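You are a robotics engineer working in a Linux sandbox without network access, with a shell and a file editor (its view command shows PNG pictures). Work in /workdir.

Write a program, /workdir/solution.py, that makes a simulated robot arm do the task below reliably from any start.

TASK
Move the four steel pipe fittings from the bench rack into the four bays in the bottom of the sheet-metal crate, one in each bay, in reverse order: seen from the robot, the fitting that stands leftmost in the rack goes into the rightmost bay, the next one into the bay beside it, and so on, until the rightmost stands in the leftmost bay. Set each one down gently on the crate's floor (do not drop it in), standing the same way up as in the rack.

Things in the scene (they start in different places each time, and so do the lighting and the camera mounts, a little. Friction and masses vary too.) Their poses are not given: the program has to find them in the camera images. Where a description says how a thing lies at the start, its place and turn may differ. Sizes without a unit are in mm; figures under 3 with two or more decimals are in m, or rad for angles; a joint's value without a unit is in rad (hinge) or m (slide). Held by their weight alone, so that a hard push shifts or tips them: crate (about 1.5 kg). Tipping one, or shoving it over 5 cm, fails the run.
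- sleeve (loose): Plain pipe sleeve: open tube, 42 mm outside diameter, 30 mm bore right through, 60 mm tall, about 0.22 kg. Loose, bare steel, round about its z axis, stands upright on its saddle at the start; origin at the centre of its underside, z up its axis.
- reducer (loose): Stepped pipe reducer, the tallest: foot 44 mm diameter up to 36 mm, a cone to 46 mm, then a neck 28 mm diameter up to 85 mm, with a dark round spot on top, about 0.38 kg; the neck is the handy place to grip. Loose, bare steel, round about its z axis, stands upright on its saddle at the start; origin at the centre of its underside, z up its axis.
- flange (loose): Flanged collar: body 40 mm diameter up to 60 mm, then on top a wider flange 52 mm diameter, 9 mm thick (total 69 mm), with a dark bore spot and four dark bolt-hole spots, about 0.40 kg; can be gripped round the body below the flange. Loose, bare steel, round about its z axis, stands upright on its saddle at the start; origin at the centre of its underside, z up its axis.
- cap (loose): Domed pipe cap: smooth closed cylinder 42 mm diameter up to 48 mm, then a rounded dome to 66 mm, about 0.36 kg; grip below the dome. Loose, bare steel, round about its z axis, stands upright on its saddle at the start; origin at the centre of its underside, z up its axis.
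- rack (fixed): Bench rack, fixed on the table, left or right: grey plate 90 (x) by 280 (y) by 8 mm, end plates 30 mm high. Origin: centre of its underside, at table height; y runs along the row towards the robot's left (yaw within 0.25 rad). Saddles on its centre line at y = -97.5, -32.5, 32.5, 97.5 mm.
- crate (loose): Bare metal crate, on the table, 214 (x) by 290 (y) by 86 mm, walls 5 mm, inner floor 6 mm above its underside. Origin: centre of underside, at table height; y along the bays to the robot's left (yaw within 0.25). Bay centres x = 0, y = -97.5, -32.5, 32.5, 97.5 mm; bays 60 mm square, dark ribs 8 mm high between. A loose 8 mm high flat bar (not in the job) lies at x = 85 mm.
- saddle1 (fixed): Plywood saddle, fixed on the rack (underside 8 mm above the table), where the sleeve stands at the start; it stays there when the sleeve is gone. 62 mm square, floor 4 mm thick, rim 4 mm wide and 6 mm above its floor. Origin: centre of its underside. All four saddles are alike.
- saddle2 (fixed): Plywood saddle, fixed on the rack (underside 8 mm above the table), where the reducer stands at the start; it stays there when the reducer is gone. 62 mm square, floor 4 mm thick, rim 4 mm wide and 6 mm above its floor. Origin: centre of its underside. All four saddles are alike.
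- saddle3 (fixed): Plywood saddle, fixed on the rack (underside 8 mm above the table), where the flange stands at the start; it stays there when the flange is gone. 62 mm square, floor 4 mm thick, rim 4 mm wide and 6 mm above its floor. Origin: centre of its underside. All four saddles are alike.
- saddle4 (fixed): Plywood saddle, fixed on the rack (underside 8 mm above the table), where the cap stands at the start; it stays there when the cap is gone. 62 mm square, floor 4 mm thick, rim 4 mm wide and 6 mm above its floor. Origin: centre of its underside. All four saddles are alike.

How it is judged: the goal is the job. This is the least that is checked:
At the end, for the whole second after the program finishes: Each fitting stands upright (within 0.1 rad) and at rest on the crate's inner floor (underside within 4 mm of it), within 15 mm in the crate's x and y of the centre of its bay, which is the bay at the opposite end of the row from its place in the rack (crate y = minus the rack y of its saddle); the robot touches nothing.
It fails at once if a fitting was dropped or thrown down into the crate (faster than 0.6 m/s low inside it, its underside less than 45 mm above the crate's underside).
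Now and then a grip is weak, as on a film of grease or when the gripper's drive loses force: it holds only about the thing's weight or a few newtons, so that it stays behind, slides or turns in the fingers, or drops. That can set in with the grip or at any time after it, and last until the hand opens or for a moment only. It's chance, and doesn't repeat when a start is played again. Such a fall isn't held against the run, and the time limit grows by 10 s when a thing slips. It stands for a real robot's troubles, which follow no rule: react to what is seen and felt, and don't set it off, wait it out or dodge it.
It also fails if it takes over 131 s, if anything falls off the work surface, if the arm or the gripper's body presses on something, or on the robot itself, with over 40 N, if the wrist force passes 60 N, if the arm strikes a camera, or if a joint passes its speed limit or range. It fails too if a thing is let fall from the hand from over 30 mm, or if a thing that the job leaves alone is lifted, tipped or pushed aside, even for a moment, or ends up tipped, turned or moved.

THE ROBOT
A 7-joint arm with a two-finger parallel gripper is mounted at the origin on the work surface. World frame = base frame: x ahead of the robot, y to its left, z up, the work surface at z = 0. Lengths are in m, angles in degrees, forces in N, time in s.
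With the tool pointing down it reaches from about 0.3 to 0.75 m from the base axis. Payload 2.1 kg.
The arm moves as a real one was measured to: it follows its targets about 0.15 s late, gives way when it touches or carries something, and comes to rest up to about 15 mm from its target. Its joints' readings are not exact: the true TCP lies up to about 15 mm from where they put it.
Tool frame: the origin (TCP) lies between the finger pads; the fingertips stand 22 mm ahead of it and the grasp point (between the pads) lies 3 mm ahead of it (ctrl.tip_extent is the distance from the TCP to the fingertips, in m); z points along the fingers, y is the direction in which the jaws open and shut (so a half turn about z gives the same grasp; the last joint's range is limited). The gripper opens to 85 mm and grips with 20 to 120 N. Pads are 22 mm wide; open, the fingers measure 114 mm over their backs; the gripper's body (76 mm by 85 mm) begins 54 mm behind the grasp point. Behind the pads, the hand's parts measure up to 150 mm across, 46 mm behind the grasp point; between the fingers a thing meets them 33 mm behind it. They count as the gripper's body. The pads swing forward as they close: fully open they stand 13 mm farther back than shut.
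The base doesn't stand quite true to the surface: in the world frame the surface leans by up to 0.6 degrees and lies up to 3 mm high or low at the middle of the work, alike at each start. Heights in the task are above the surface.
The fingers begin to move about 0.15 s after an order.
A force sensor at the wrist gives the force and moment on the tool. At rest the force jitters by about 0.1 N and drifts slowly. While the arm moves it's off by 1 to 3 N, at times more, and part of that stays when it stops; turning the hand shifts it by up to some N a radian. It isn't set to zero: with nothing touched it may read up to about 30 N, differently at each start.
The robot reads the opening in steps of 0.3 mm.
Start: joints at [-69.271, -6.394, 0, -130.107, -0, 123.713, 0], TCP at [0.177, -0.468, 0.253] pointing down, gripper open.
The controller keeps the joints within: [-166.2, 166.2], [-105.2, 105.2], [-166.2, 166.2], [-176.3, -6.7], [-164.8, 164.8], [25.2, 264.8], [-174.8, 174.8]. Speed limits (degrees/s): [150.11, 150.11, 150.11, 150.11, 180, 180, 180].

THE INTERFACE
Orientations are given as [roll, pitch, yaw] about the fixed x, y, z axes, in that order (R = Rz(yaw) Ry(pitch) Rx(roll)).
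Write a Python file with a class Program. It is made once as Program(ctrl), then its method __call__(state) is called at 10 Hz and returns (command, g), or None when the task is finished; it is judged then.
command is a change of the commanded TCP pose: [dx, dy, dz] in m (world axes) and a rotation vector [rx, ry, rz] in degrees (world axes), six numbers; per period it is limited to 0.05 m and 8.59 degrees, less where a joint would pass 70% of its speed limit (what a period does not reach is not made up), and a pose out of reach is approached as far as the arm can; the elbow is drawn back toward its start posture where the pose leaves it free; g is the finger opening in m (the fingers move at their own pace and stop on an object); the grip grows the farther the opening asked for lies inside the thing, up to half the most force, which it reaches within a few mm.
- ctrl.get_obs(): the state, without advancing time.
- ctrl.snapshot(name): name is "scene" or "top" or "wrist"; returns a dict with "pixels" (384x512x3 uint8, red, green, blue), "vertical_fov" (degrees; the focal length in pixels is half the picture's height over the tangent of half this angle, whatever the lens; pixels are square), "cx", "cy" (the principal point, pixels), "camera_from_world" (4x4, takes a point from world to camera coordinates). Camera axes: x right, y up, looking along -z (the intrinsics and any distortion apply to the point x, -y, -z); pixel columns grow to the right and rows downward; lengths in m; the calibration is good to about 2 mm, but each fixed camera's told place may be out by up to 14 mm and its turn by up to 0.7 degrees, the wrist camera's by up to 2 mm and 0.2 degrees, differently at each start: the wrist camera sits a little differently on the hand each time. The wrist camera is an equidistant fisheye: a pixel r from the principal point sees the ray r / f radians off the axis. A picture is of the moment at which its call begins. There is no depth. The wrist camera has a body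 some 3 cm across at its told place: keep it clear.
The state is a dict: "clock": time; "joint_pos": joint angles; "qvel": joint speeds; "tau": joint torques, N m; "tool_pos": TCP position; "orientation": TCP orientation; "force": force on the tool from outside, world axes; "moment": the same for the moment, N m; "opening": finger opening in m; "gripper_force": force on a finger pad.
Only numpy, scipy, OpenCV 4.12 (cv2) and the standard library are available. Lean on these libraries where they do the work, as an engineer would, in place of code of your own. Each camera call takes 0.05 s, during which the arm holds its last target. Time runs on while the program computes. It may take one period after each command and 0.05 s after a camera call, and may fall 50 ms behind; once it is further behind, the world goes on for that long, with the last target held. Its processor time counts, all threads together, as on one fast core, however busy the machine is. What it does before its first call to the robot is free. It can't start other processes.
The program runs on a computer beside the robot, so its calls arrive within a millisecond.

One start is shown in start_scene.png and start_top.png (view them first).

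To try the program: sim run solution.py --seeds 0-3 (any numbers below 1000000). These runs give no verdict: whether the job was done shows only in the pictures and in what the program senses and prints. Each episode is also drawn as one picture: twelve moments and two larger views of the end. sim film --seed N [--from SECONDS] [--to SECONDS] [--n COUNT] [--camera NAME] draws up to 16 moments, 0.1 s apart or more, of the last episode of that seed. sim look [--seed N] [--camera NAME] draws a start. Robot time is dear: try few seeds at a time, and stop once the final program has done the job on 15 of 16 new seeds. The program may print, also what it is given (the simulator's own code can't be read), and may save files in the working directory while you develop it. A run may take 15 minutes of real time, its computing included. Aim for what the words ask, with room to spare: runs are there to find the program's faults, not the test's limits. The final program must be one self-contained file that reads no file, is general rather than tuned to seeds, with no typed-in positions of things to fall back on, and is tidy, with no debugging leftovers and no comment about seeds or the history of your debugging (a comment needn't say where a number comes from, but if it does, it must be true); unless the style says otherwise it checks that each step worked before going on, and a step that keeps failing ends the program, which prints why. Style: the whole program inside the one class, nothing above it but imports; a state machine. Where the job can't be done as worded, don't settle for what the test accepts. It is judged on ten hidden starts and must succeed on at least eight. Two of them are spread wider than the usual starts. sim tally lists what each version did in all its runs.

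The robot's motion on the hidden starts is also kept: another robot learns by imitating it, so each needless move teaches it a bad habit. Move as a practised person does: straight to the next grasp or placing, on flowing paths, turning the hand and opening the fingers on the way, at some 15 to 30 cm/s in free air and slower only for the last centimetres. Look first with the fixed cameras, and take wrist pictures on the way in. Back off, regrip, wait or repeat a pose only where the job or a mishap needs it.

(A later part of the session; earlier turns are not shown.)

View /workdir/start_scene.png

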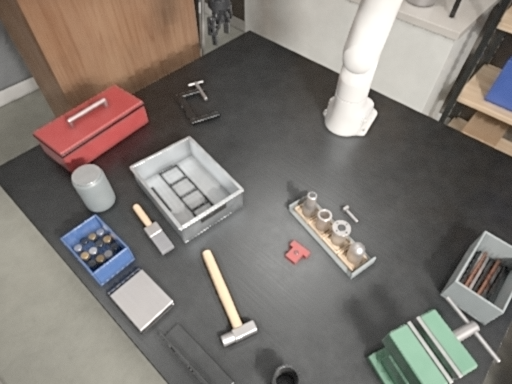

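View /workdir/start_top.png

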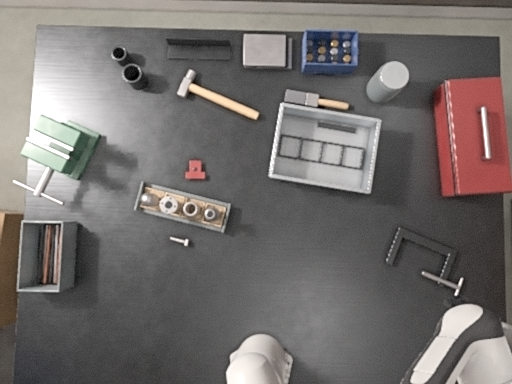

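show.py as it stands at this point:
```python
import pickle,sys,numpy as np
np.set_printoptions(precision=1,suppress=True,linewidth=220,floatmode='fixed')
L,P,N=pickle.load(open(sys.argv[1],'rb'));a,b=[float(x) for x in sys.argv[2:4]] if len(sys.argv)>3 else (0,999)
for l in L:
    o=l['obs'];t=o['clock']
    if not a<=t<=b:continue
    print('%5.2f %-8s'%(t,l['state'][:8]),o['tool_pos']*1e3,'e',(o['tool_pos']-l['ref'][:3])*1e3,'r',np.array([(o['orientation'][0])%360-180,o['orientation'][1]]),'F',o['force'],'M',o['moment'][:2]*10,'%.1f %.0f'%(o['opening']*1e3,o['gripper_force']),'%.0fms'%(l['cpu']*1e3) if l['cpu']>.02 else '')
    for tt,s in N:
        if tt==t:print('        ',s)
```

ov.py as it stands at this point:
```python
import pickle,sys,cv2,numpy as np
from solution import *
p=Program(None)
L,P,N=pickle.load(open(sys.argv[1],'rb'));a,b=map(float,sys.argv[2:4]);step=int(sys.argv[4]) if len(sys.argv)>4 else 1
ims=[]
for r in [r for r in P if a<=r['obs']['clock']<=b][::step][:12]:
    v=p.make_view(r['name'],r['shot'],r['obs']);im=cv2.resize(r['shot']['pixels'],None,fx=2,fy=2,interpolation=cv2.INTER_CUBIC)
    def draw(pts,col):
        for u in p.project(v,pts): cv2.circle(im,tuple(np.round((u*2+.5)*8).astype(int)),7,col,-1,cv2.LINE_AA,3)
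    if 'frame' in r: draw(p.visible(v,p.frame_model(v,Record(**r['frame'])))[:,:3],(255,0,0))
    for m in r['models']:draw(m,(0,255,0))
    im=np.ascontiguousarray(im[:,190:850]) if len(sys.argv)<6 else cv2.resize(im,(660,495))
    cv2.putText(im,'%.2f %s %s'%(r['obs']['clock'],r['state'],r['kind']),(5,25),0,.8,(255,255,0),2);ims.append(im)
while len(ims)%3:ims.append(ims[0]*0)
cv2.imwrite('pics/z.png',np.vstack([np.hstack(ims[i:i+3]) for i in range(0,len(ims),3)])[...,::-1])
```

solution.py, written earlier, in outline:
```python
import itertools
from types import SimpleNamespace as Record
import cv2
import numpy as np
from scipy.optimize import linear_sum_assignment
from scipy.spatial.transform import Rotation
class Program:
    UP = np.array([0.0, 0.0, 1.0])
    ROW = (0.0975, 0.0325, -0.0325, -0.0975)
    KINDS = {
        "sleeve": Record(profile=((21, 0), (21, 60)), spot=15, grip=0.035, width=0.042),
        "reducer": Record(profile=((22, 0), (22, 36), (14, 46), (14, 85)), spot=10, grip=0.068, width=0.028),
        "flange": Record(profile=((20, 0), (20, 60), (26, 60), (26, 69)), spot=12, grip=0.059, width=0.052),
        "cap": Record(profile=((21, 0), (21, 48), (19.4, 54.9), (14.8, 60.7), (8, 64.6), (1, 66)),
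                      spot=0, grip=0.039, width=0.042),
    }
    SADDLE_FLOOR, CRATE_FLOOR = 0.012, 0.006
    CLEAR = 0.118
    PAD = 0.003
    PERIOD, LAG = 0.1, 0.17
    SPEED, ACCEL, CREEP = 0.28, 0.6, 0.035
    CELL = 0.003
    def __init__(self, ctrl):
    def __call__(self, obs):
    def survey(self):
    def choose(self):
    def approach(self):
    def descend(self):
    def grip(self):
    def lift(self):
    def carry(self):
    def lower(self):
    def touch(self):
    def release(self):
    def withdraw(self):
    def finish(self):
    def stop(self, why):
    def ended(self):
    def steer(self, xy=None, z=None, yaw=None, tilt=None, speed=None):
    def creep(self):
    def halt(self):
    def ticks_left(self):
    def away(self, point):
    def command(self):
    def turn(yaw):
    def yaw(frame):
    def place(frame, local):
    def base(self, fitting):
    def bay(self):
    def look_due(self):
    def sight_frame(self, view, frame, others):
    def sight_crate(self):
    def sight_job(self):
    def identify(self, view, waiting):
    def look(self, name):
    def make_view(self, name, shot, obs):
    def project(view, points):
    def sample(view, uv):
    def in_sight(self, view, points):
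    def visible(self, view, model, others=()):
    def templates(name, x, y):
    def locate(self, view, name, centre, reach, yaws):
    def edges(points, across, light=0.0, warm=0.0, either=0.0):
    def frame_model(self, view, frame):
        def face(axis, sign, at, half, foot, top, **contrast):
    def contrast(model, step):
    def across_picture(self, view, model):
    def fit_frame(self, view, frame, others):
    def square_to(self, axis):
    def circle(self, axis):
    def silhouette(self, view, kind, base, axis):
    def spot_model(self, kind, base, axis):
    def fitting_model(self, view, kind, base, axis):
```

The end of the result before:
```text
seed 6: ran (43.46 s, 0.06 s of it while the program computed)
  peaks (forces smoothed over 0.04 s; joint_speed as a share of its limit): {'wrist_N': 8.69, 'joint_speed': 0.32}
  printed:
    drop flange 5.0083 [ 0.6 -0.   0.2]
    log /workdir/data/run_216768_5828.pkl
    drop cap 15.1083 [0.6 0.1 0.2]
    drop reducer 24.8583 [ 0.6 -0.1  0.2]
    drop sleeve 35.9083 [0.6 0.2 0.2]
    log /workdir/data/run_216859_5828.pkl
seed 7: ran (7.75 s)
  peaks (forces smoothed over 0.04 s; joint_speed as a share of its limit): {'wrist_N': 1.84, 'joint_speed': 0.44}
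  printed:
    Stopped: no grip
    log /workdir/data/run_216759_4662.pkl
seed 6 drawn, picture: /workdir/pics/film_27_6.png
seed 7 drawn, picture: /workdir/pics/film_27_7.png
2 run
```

```bash
cd /workdir; python3 show.py data/run_216759_4662.pkl 3 8 | cut -c1-170;python3 ov.py data/run_216759_4662.pkl 0.1 19 1 full; cp pics/z.png pics/z2.png; cat > dv.py <<'E'
import pickle,sys,cv2,numpy as np
L,P,N=pickle.load(open(sys.argv[1],'rb'))
ims=[r['shot']['pixels'] for r in P if r['state']=='lost']
cv2.imwrite('pics/z.png',np.vstack([np.hstack(ims[i:i+4]) for i in range(0,len(ims)-3,4)])[...,::-1])
E
python3 dv.py data/run_216859_5828.pkl
```

View /workdir/pics/z.png

View /workdir/pics/z2.png

```text
 3.00 approach [387.8 171.3 184.5] e [-29.2 -69.4  11.4] r [ 0.6 -1.4] F [ 1.5 -6.2  0.6] M [-1.0 -0.7] 85.1 0 
 3.10 approach [396.4 195.9 182.1] e [-29.3 -70.4  11.7] r [ 0.8 -1.6] F [ 1.9 -6.0 -1.0] M [-0.9 -0.8] 85.1 0 
 3.20 approach [404.9 220.3 180.1] e [-29.5 -71.6  12.6] r [ 1.1 -1.9] F [ 1.9 -6.6  0.1] M [-0.9 -0.7] 85.1 0 
 3.30 approach [413.5 244.9 179.0] e [-29.0 -69.1  14.7] r [ 1.4 -2.0] F [ 1.0 -6.5  0.2] M [-1.1 -0.4] 85.1 0 64ms
         locate rack [446. 210.   0.] 0.51
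         fit rack [445.1 208.6   7.7] [-0.2 -0.1 -6.9] 0.37
         ident [[70, 50, 55, 30], [0, 16, 9, 30], [0, 0, 0, 0], [0, 0, 0, 0]] ['sleeve', 'cap', 'reducer', 'flange']
         align [-2.7 -6.   0. ] 0.56 112
 3.45 approach [426.9 283.3 176.8] e [-21.8 -42.5  16.1] r [ 1.7 -1.0] F [ 1.2 -3.0  2.4] M [ 0.6 -0.4] 85.1 0 
 3.55 approach [435.3 300.5 172.1] e [-16.0 -24.2  15.1] r [ 1.5 -0.2] F [ 1.3 -3.8  0.4] M [-1.4 -0.6] 79.3 0 60ms
         fit rack [446.5 201.1   8.3] [-0.1 -0.1 -6.9] 0.42
         ident [[70, 13, 33, 30], [0, 0, 0, 0], [0, 0, 0, 0], [0, 0, 0, 0]] ['sleeve', 'cap', 'reducer', 'flange']
         align [-4.  3.  0.] 0.32 117
 3.70 descend  [446.8 322.4 162.7] e [-5.0  7.8 12.2] r [0.8 1.0] F [ 2.4 -3.8  0.4] M [-0.3 -1.2] 74.9 0 
 3.80 descend  [449.8 326.8 154.4] e [-3.3 23.2 15.1] r [-0.0  1.2] F [ 1.6 -3.4  0.4] M [-0.4 -1.2] 74.9 0 58ms
         fit rack [447.1 197.6   7.6] [-0.  -0.2 -6.9] 0.38
         ident [[51, 32, 13, 29], [0, 0, 0, 0], [0, 0, 0, 0], [0, 0, 0, 0]] ['sleeve', 'cap', 'reducer', 'flange']
         align [1.7 1.  0. ] 0.28 120
 3.95 descend  [453.6 317.5 144.8] e [-0.3 22.5 20.5] r [-0.8  0.7] F [ 1.6 -5.7  0.5] M [-1.6 -1.3] 74.9 0 
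 4.05 descend  [455.3 309.4 140.3] e [ 1.2 19.4 30.8] r [-1.0  0.1] F [ 2.4 -3.4  0.9] M [-0.7 -1.6] 74.9 0 77ms
         fit rack [446.  192.1   6.9] [-0.  -0.2 -6.9] 0.41
         ident [[16, 25, 21, 30], [0, 0, 0, 0], [0, 0, 0, 0], [0, 0, 0, 0]] ['sleeve', 'cap', 'reducer', 'flange']
         align [ 2.6 -6.   0. ] 0.31 120
 4.20 descend  [452.9 293.5 125.6] e [-2.0 10.1 30.6] r [-1.6 -0.9] F [ 1.3 -6.5  0.3] M [-2.0 -1.2] 74.9 0 
 4.30 descend  [451.8 288.0 115.8] e [-3.1  8.8 35.4] r [-1.5 -1.0] F [ 1.2 -4.9  1.2] M [-1.4 -1.3] 74.9 0 61ms
         fit rack [444.8 190.8   5.9] [-0.1 -0.2 -6.8] 0.43
         ident [[13, 21, 18, 30], [0, 0, 0, 0], [0, 0, 0, 0], [0, 0, 0, 0]] ['sleeve', 'cap', 'reducer', 'flange']
         align [-0. -6.  0.] 0.34 120
 4.45 descend  [450.6 281.2  97.7] e [-3.6  5.9 31.1] r [-1.5 -1.0] F [ 1.9 -4.4 -0.5] M [-1.5 -1.2] 74.9 0 
 4.55 descend  [451.2 278.1  87.0] e [-2.7  4.5 28.7] r [-1.5 -1.0] F [ 1.7 -4.6  0.9] M [-1.2 -1.4] 74.9 0 
 4.65 descend  [451.6 274.6  74.7] e [-2.3  1.0 19.0] r [-1.5 -1.0] F [ 1.1 -4.8  0.1] M [-1.4 -1.4] 74.9 0 
 4.75 descend  [451.1 272.2  62.3] e [-2.8 -1.4  6.6] r [-1.6 -0.9] F [ 1.3 -5.0 -0.4] M [-1.5 -1.3] 74.9 0 
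 4.85 grip     [450.9 272.3  54.1] e [-3.0 -1.3 -1.5] r [-1.7 -0.7] F [ 1.3 -5.1 -0.7] M [-1.4 -1.4] 74.9 0 
 4.95 grip     [451.2 273.0  51.5] e [-2.8 -0.6 -4.1] r [-1.5 -0.7] F [ 1.4 -5.2  0.6] M [-1.5 -1.2] 74.9 0 
 5.05 grip     [452.2 274.0  51.3] e [-1.7  0.5 -4.4] r [-1.2 -0.8] F [ 1.2 -4.7  0.4] M [-1.1 -1.1] 69.2 0 
 5.15 grip     [453.8 274.3  51.6] e [-0.1  0.7 -4.1] r [-0.9 -1.0] F [ 1.5 -5.2  0.4] M [-1.2 -1.2] 54.9 0 
 5.25 grip     [454.8 274.1  52.0] e [ 0.9  0.5 -3.7] r [-0.8 -1.0] F [ 1.5 -5.2  0.6] M [-1.1 -1.2] 39.7 0 
 5.35 grip     [455.0 274.0  52.2] e [ 1.1  0.4 -3.5] r [-0.8 -1.1] F [ 1.2 -5.1  0.4] M [-1.2 -1.1] 27.1 0 
 5.45 grip     [455.0 274.0  52.2] e [ 1.1  0.4 -3.4] r [-0.8 -1.2] F [ 1.2 -4.9  0.6] M [-1.0 -0.8] 27.1 0 
 5.55 grip     [455.0 274.0  52.2] e [ 1.1  0.4 -3.4] r [-0.8 -1.2] F [ 1.1 -4.9  0.5] M [-1.0 -0.6] 27.1 0 
 5.65 grip     [455.1 274.0  52.2] e [ 1.2  0.4 -3.4] r [-0.8 -1.2] F [ 0.9 -5.0  0.6] M [-1.0 -0.3] 27.1 0 
 5.75 grip     [455.1 274.0  52.3] e [ 1.2  0.4 -3.4] r [-0.8 -1.2] F [ 1.0 -5.0  0.8] M [-1.0 -0.1] 27.1 0 
 5.85 grip     [455.1 274.0  52.3] e [ 1.2  0.4 -3.4] r [-0.9 -1.3] F [ 0.8 -5.0  0.8] M [-1.1 -0.0] 27.1 0 
 5.95 grip     [455.1 274.0  52.3] e [ 1.2  0.4 -3.3] r [-0.9 -1.3] F [ 0.7 -4.9  0.7] M [-1.1  0.1] 27.1 0 
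 6.05 grip     [455.1 274.0  52.4] e [ 1.2  0.4 -3.3] r [-0.9 -1.3] F [ 0.8 -4.9  0.7] M [-1.1  0.3] 27.1 0 
 6.15 grip     [455.2 274.0  52.4] e [ 1.2  0.4 -3.3] r [-0.9 -1.3] F [ 0.8 -4.9  0.9] M [-1.2  0.5] 27.1 0 
 6.25 grip     [455.2 274.0  52.4] e [ 1.3  0.4 -3.2] r [-0.9 -1.3] F [ 0.7 -4.8  0.9] M [-1.3  0.2] 27.1 0 
 6.35 grip     [455.3 274.0  52.5] e [ 1.4  0.4 -3.2] r [-0.9 -1.4] F [ 0.8 -5.1  1.0] M [-1.1  0.3] 27.1 0 
 6.45 ended    [455.4 274.0  52.5] e [ 1.4  0.4 -3.2] r [-0.9 -1.4] F [ 0.7 -4.9  1.0] M [-1.2  0.5] 27.1 0
```

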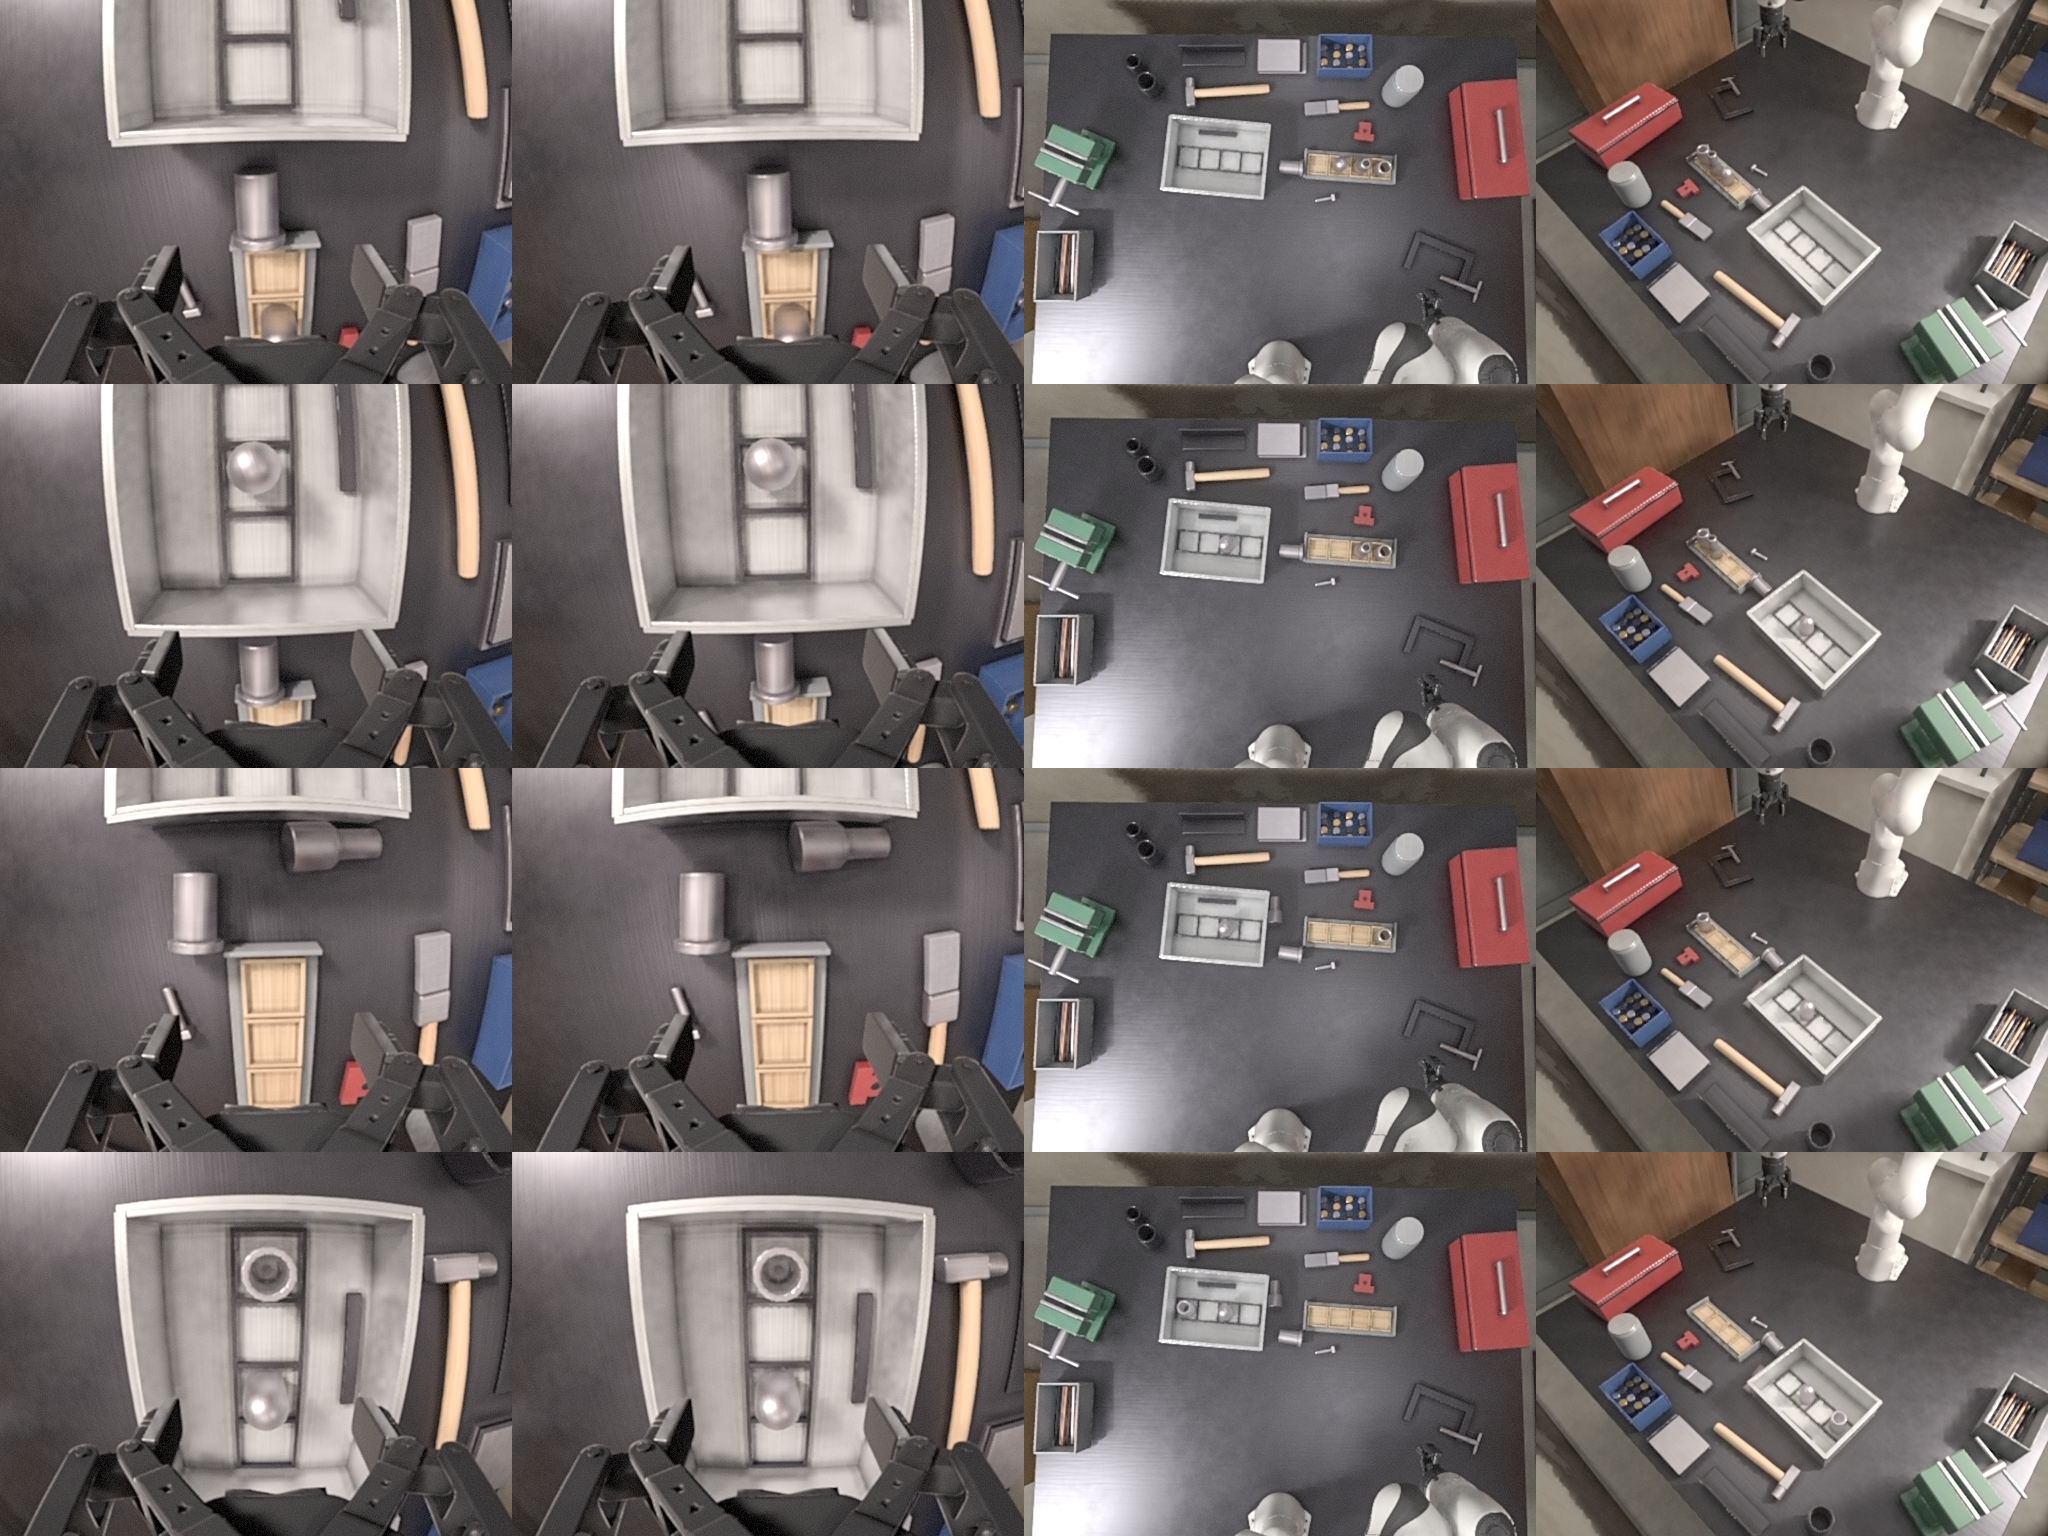

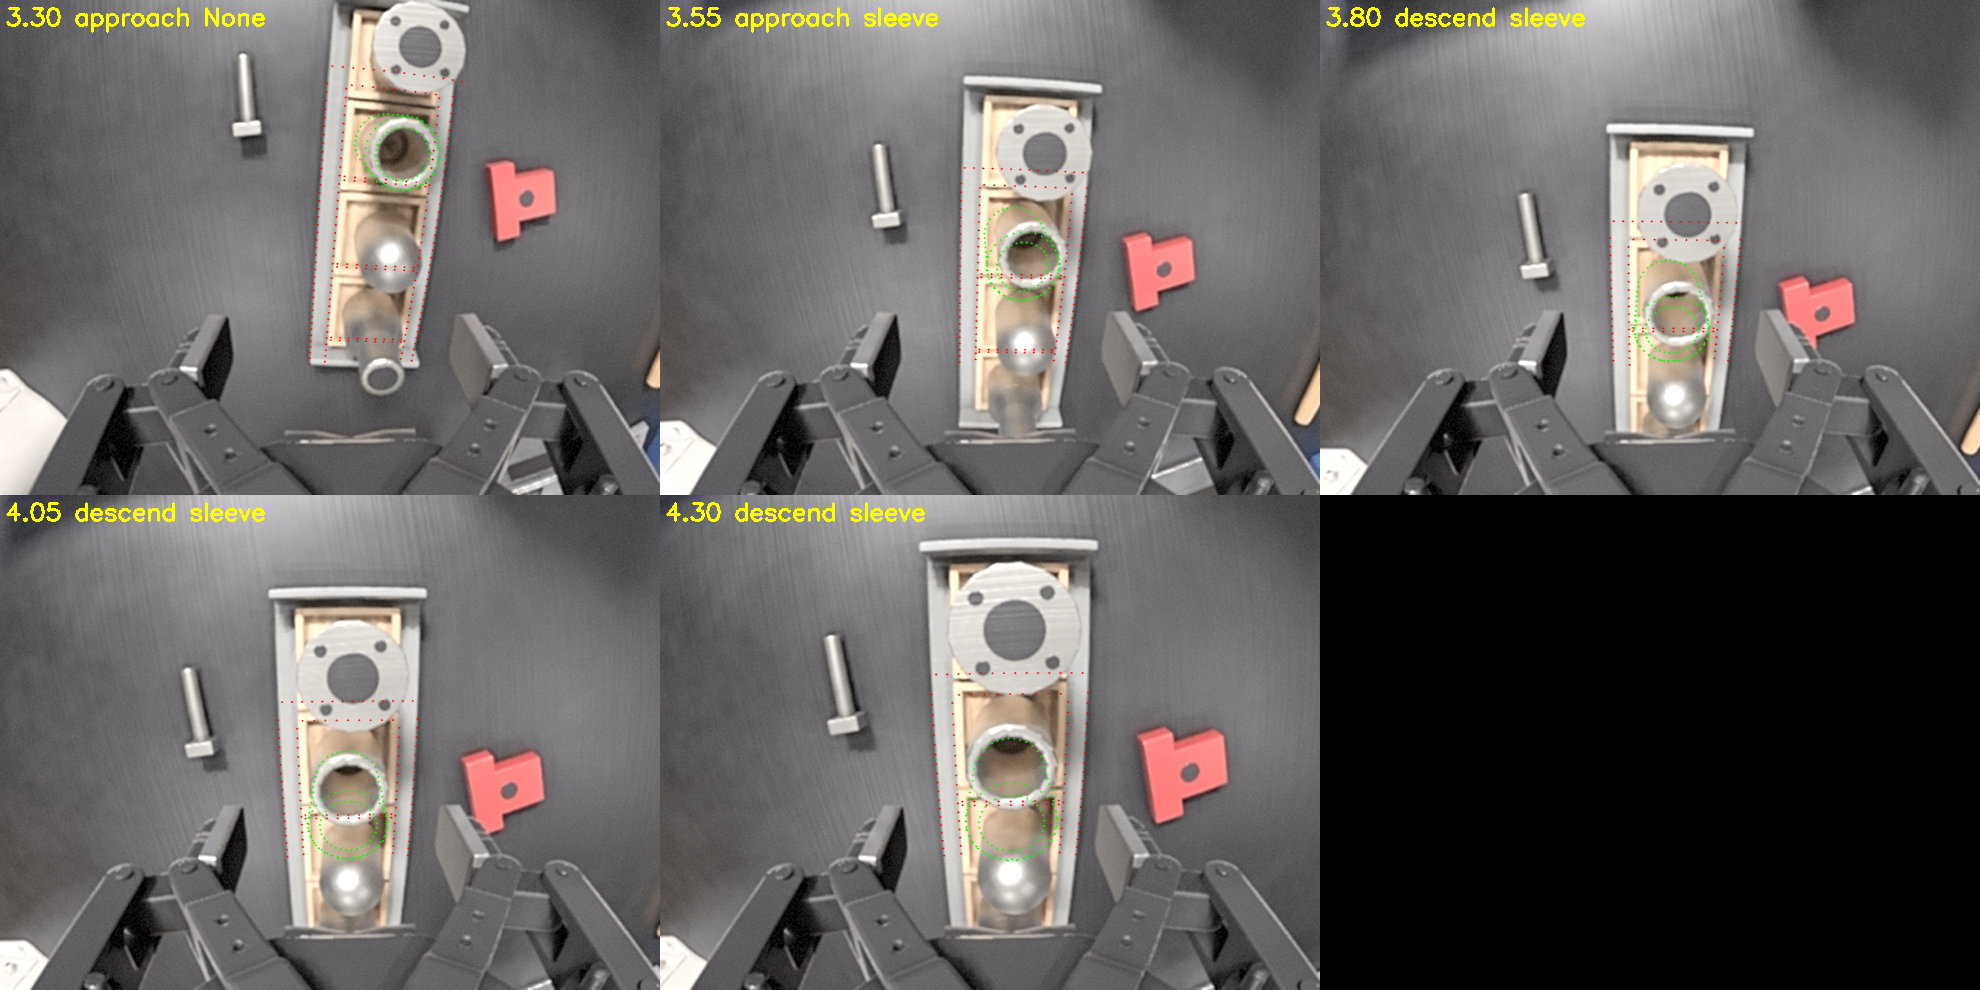

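```bash
cd /workdir; cat > t6.py <<'E'
import pickle,glob,sys
from solution import *
np.set_printoptions(precision=0,suppress=True,linewidth=200)
p=Program(None)
def maps(view,centre,yaw,T):
    self=p;reach=(.07,.09)
    half, span = np.array([50, 62]), np.ceil(np.divide(reach, self.CELL)).astype(int)
    local, ground = (np.moveaxis(np.mgrid[-i:i + 1, -j:j + 1], 0, -1) * self.CELL for i, j in (half, half + span))
    x,y=np.abs(np.moveaxis(local @ self.turn(yaw)[:2, :2], -1, 0));m=0;n=0
    for z,cue,shape in T(x,y):
        points = np.dstack([ground + centre, np.full(ground.shape[:2], z)])
        light, warm = cv2.split(self.sample(view, self.project(view, points)))
        if cue == "wood": image = np.clip((warm - np.median(warm) - 0.05) / 0.15, 0, 1) * (warm < 0.6) - 0.3
        else: image = np.tanh((light - cv2.GaussianBlur(light, (0, 0), 3)) * (6 if cue == "bright" else -6))
        t=cv2.GaussianBlur(np.float32(shape),(0,0),.7);m=m+cv2.matchTemplate(np.float32(image*self.in_sight(view,points)),t,cv2.TM_CCORR);n+=t.clip(0).sum()
    return m/n,np.moveaxis(np.mgrid[-span[0]:span[0]+1,-span[1]:span[1]+1],0,-1)*self.CELL+centre
def T0(x,y):return p.templates('rack',x,y)
def T1(x,y):
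    rim = np.maximum(x - 0.031, y - 0.1285);beyond = (x < 0.031) & (np.abs(y - 0.16) < 0.026)
    inner=(rim<0)&((rim>-.007)|(np.abs((y+.0325)%.065-.0325)<.005))
    return [(0.017, "wood", inner - 0.7 * (np.abs(rim - 0.007) < 0.004) - 1.0 * beyond),(0.03,'bright',2.*(x<.045)*((abs(y-.137)<.003)*1.-(abs(y-.144)<.003)))]
for f in sorted(glob.glob('data/run_*.pkl')):
    L,P,N=pickle.load(open(f,'rb'))
    top=[r for r in P if r['name']=='top'][0];v=p.make_view('top',top['shot'],top['obs'])
    R=p.locate(v,'rack',(.53,0),(.27,.5),np.arange(-.4,.41,.05))
    t1=[l['obs']['clock'] for l in L if l['state']=='grip'][0]
    looks=[r for r in P if r['name']=='wrist' and r['obs']['clock']<t1]
    truth=looks[-1]['frame']['pos'][:2]
    if '4662' in f: truth=np.array([.452,.258])
    print(f,(truth-R.pos[:2])*1e3)
    for T in (T0,T1):
        s=''
        for r in looks:
            v=p.make_view('wrist',r['shot'],r['obs']);m,g=maps(v,R.pos[:2],p.yaw(R),T);d=np.linalg.norm(g-truth,axis=2)
            s+=' %.2f(%+.2f)'%(m[d<.012].max(),m[d<.012].max()-m[d>.02].max())
        print('   ',s)
E
python3 t6.py
cat > t7.py <<'E'
import pickle,sys
from solution import *
p=Program(None)
L,P,N=pickle.load(open('data/run_216859_5828.pkl','rb'))
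V=[p.make_view('top',r['shot'],r['obs']) for r in P if r['name']=='top'];o=[]
for v in V[1:]:
    d=v.image[...,0]-V[0].image[...,0];d-=np.median(d)
    hp=np.abs(d-cv2.GaussianBlur(d,(0,0),3))
    o.append(np.vstack([np.clip(abs(d)*400,0,255)[60:300],np.clip(cv2.GaussianBlur(hp,(0,0),3)*1500,0,255)[60:300]]))
fr=[]
for k in (0,1,4,9):
    d=pickle.load(open('data/start_%03d.pkl'%k,'rb'));v=p.make_view('top',d['top'],d['st']);l=cv2.GaussianBlur(v.image[...,0],(0,0),.8)
    g=cv2.morphologyEx(l,cv2.MORPH_GRADIENT,np.ones((3,3)))>.10
    fr.append(np.clip(cv2.distanceTransform(np.uint8(~g),cv2.DIST_L2,3)*4,0,200)+g*255)
cv2.imwrite('pics/z.png',np.vstack([np.hstack(o),np.hstack(fr)]))
E
python3 t7.py
```

View /workdir/pics/z.png

```text
data/run_215980_8378.pkl [ 23. -30.]
     0.50(+0.06) 0.43(+0.07) 0.44(+0.08)
     0.49(+0.09) 0.43(+0.07) 0.44(+0.11)
data/run_216026_2631.pkl [ -2. -11.]
     0.55(+0.09) 0.54(+0.07) 0.49(+0.07) 0.43(+0.07)
     0.58(+0.25) 0.54(+0.15) 0.51(+0.11) 0.47(+0.11)
data/run_216437_6554.pkl [10.  4.]
     0.53(+0.02) 0.53(+0.05) 0.45(+0.08)
     0.53(+0.10) 0.47(+0.12) 0.47(+0.16)
data/run_216440_9780.pkl [ 15. -12.]
     0.55(+0.03) 0.53(+0.07) 0.47(+0.06) 0.40(+0.06)
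     0.62(+0.25) 0.55(+0.13) 0.50(+0.11) 0.48(+0.14)
data/run_216463_3023.pkl [11. -3.]
     0.65(+0.08) 0.55(+0.06) 0.51(+0.07) 0.42(+0.07)
     0.54(+0.12) 0.57(+0.14) 0.56(+0.16) 0.54(+0.18)
data/run_216540_9214.pkl [ -8. -15.]
     0.61(+0.07) 0.56(+0.07) 0.48(+0.07)
     0.68(+0.25) 0.59(+0.14) 0.52(+0.14)
data/run_216759_4662.pkl [ 9. -6.]
     0.51(-0.00) 0.54(+0.06) 0.47(+0.07) 0.50(+0.08) 0.41(-0.03)
     0.47(+0.07) 0.53(+0.17) 0.49(+0.12) 0.48(+0.16) 0.42(+0.06)
data/run_216768_5828.pkl [ 4. -8.]
     0.49(+0.07) 0.47(+0.06) 0.43(+0.07)
     0.57(+0.17) 0.46(+0.07) 0.47(+0.16)
data/run_216859_5828.pkl [ 4. -8.]
     0.49(+0.07) 0.47(+0.06) 0.43(+0.07)
     0.57(+0.17) 0.46(+0.07) 0.47(+0.16)
[ WARN:0@0.574] global loadsave.cpp:1063 imwrite_ Unsupported depth image for selected encoder is fallbacked to CV_8U.
```

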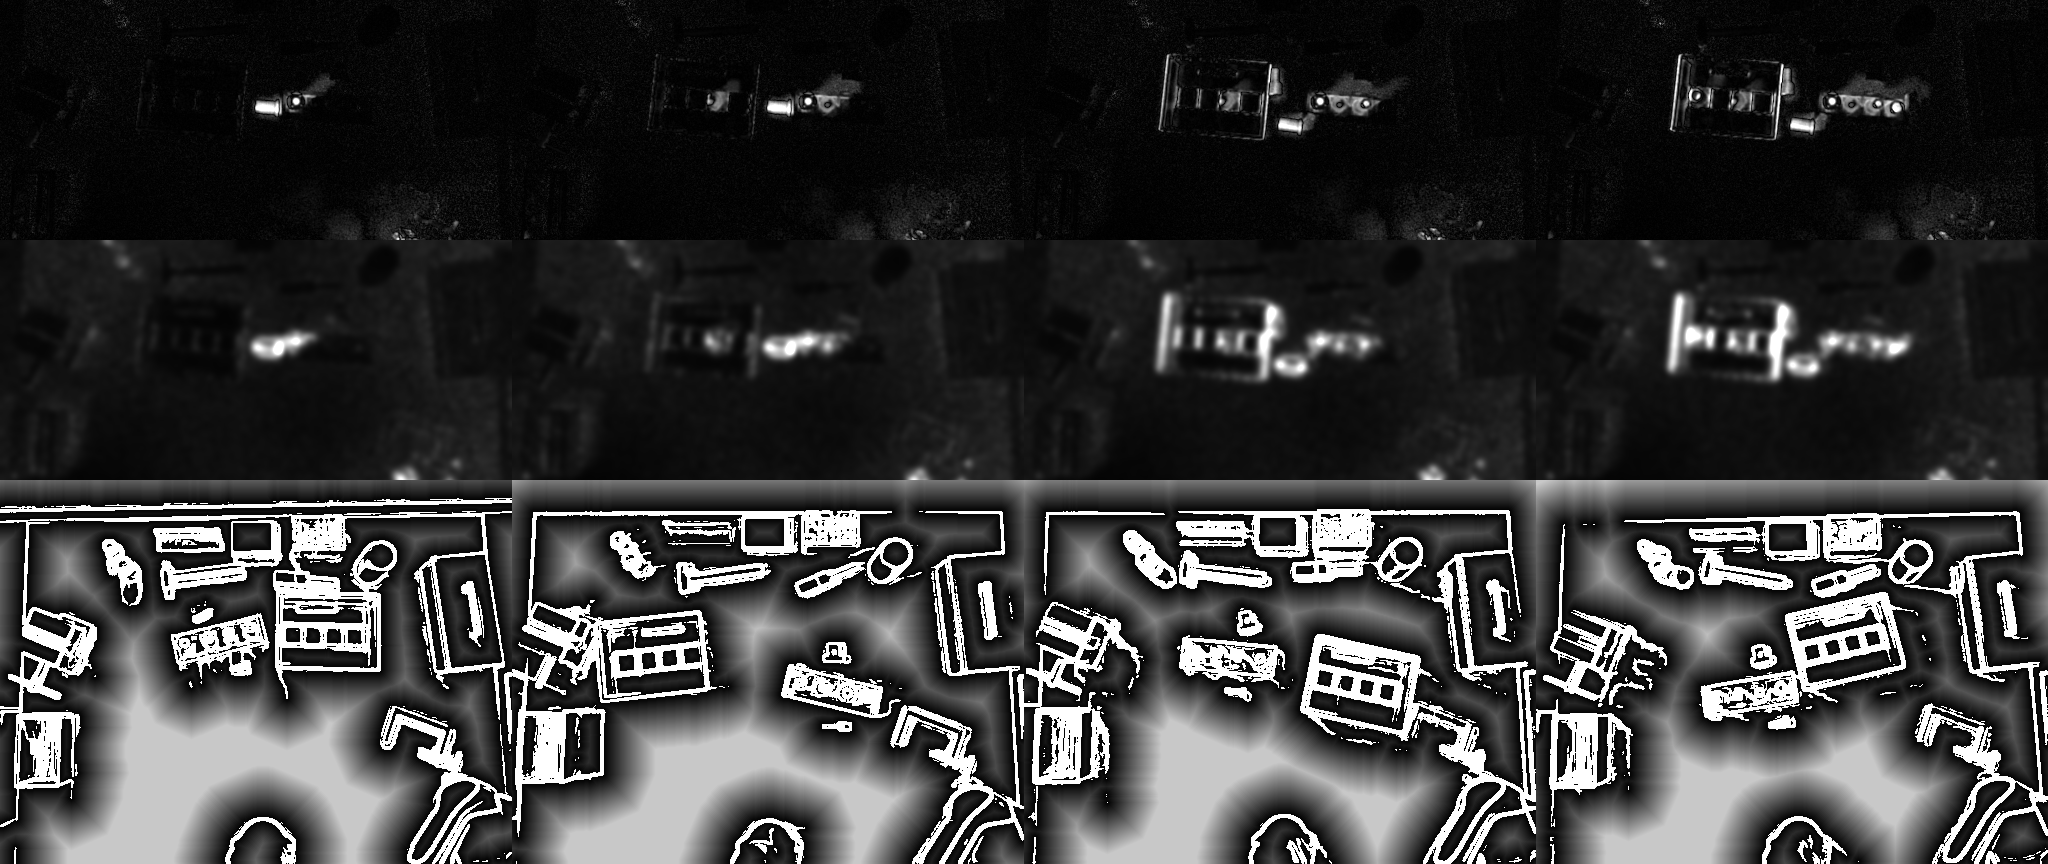

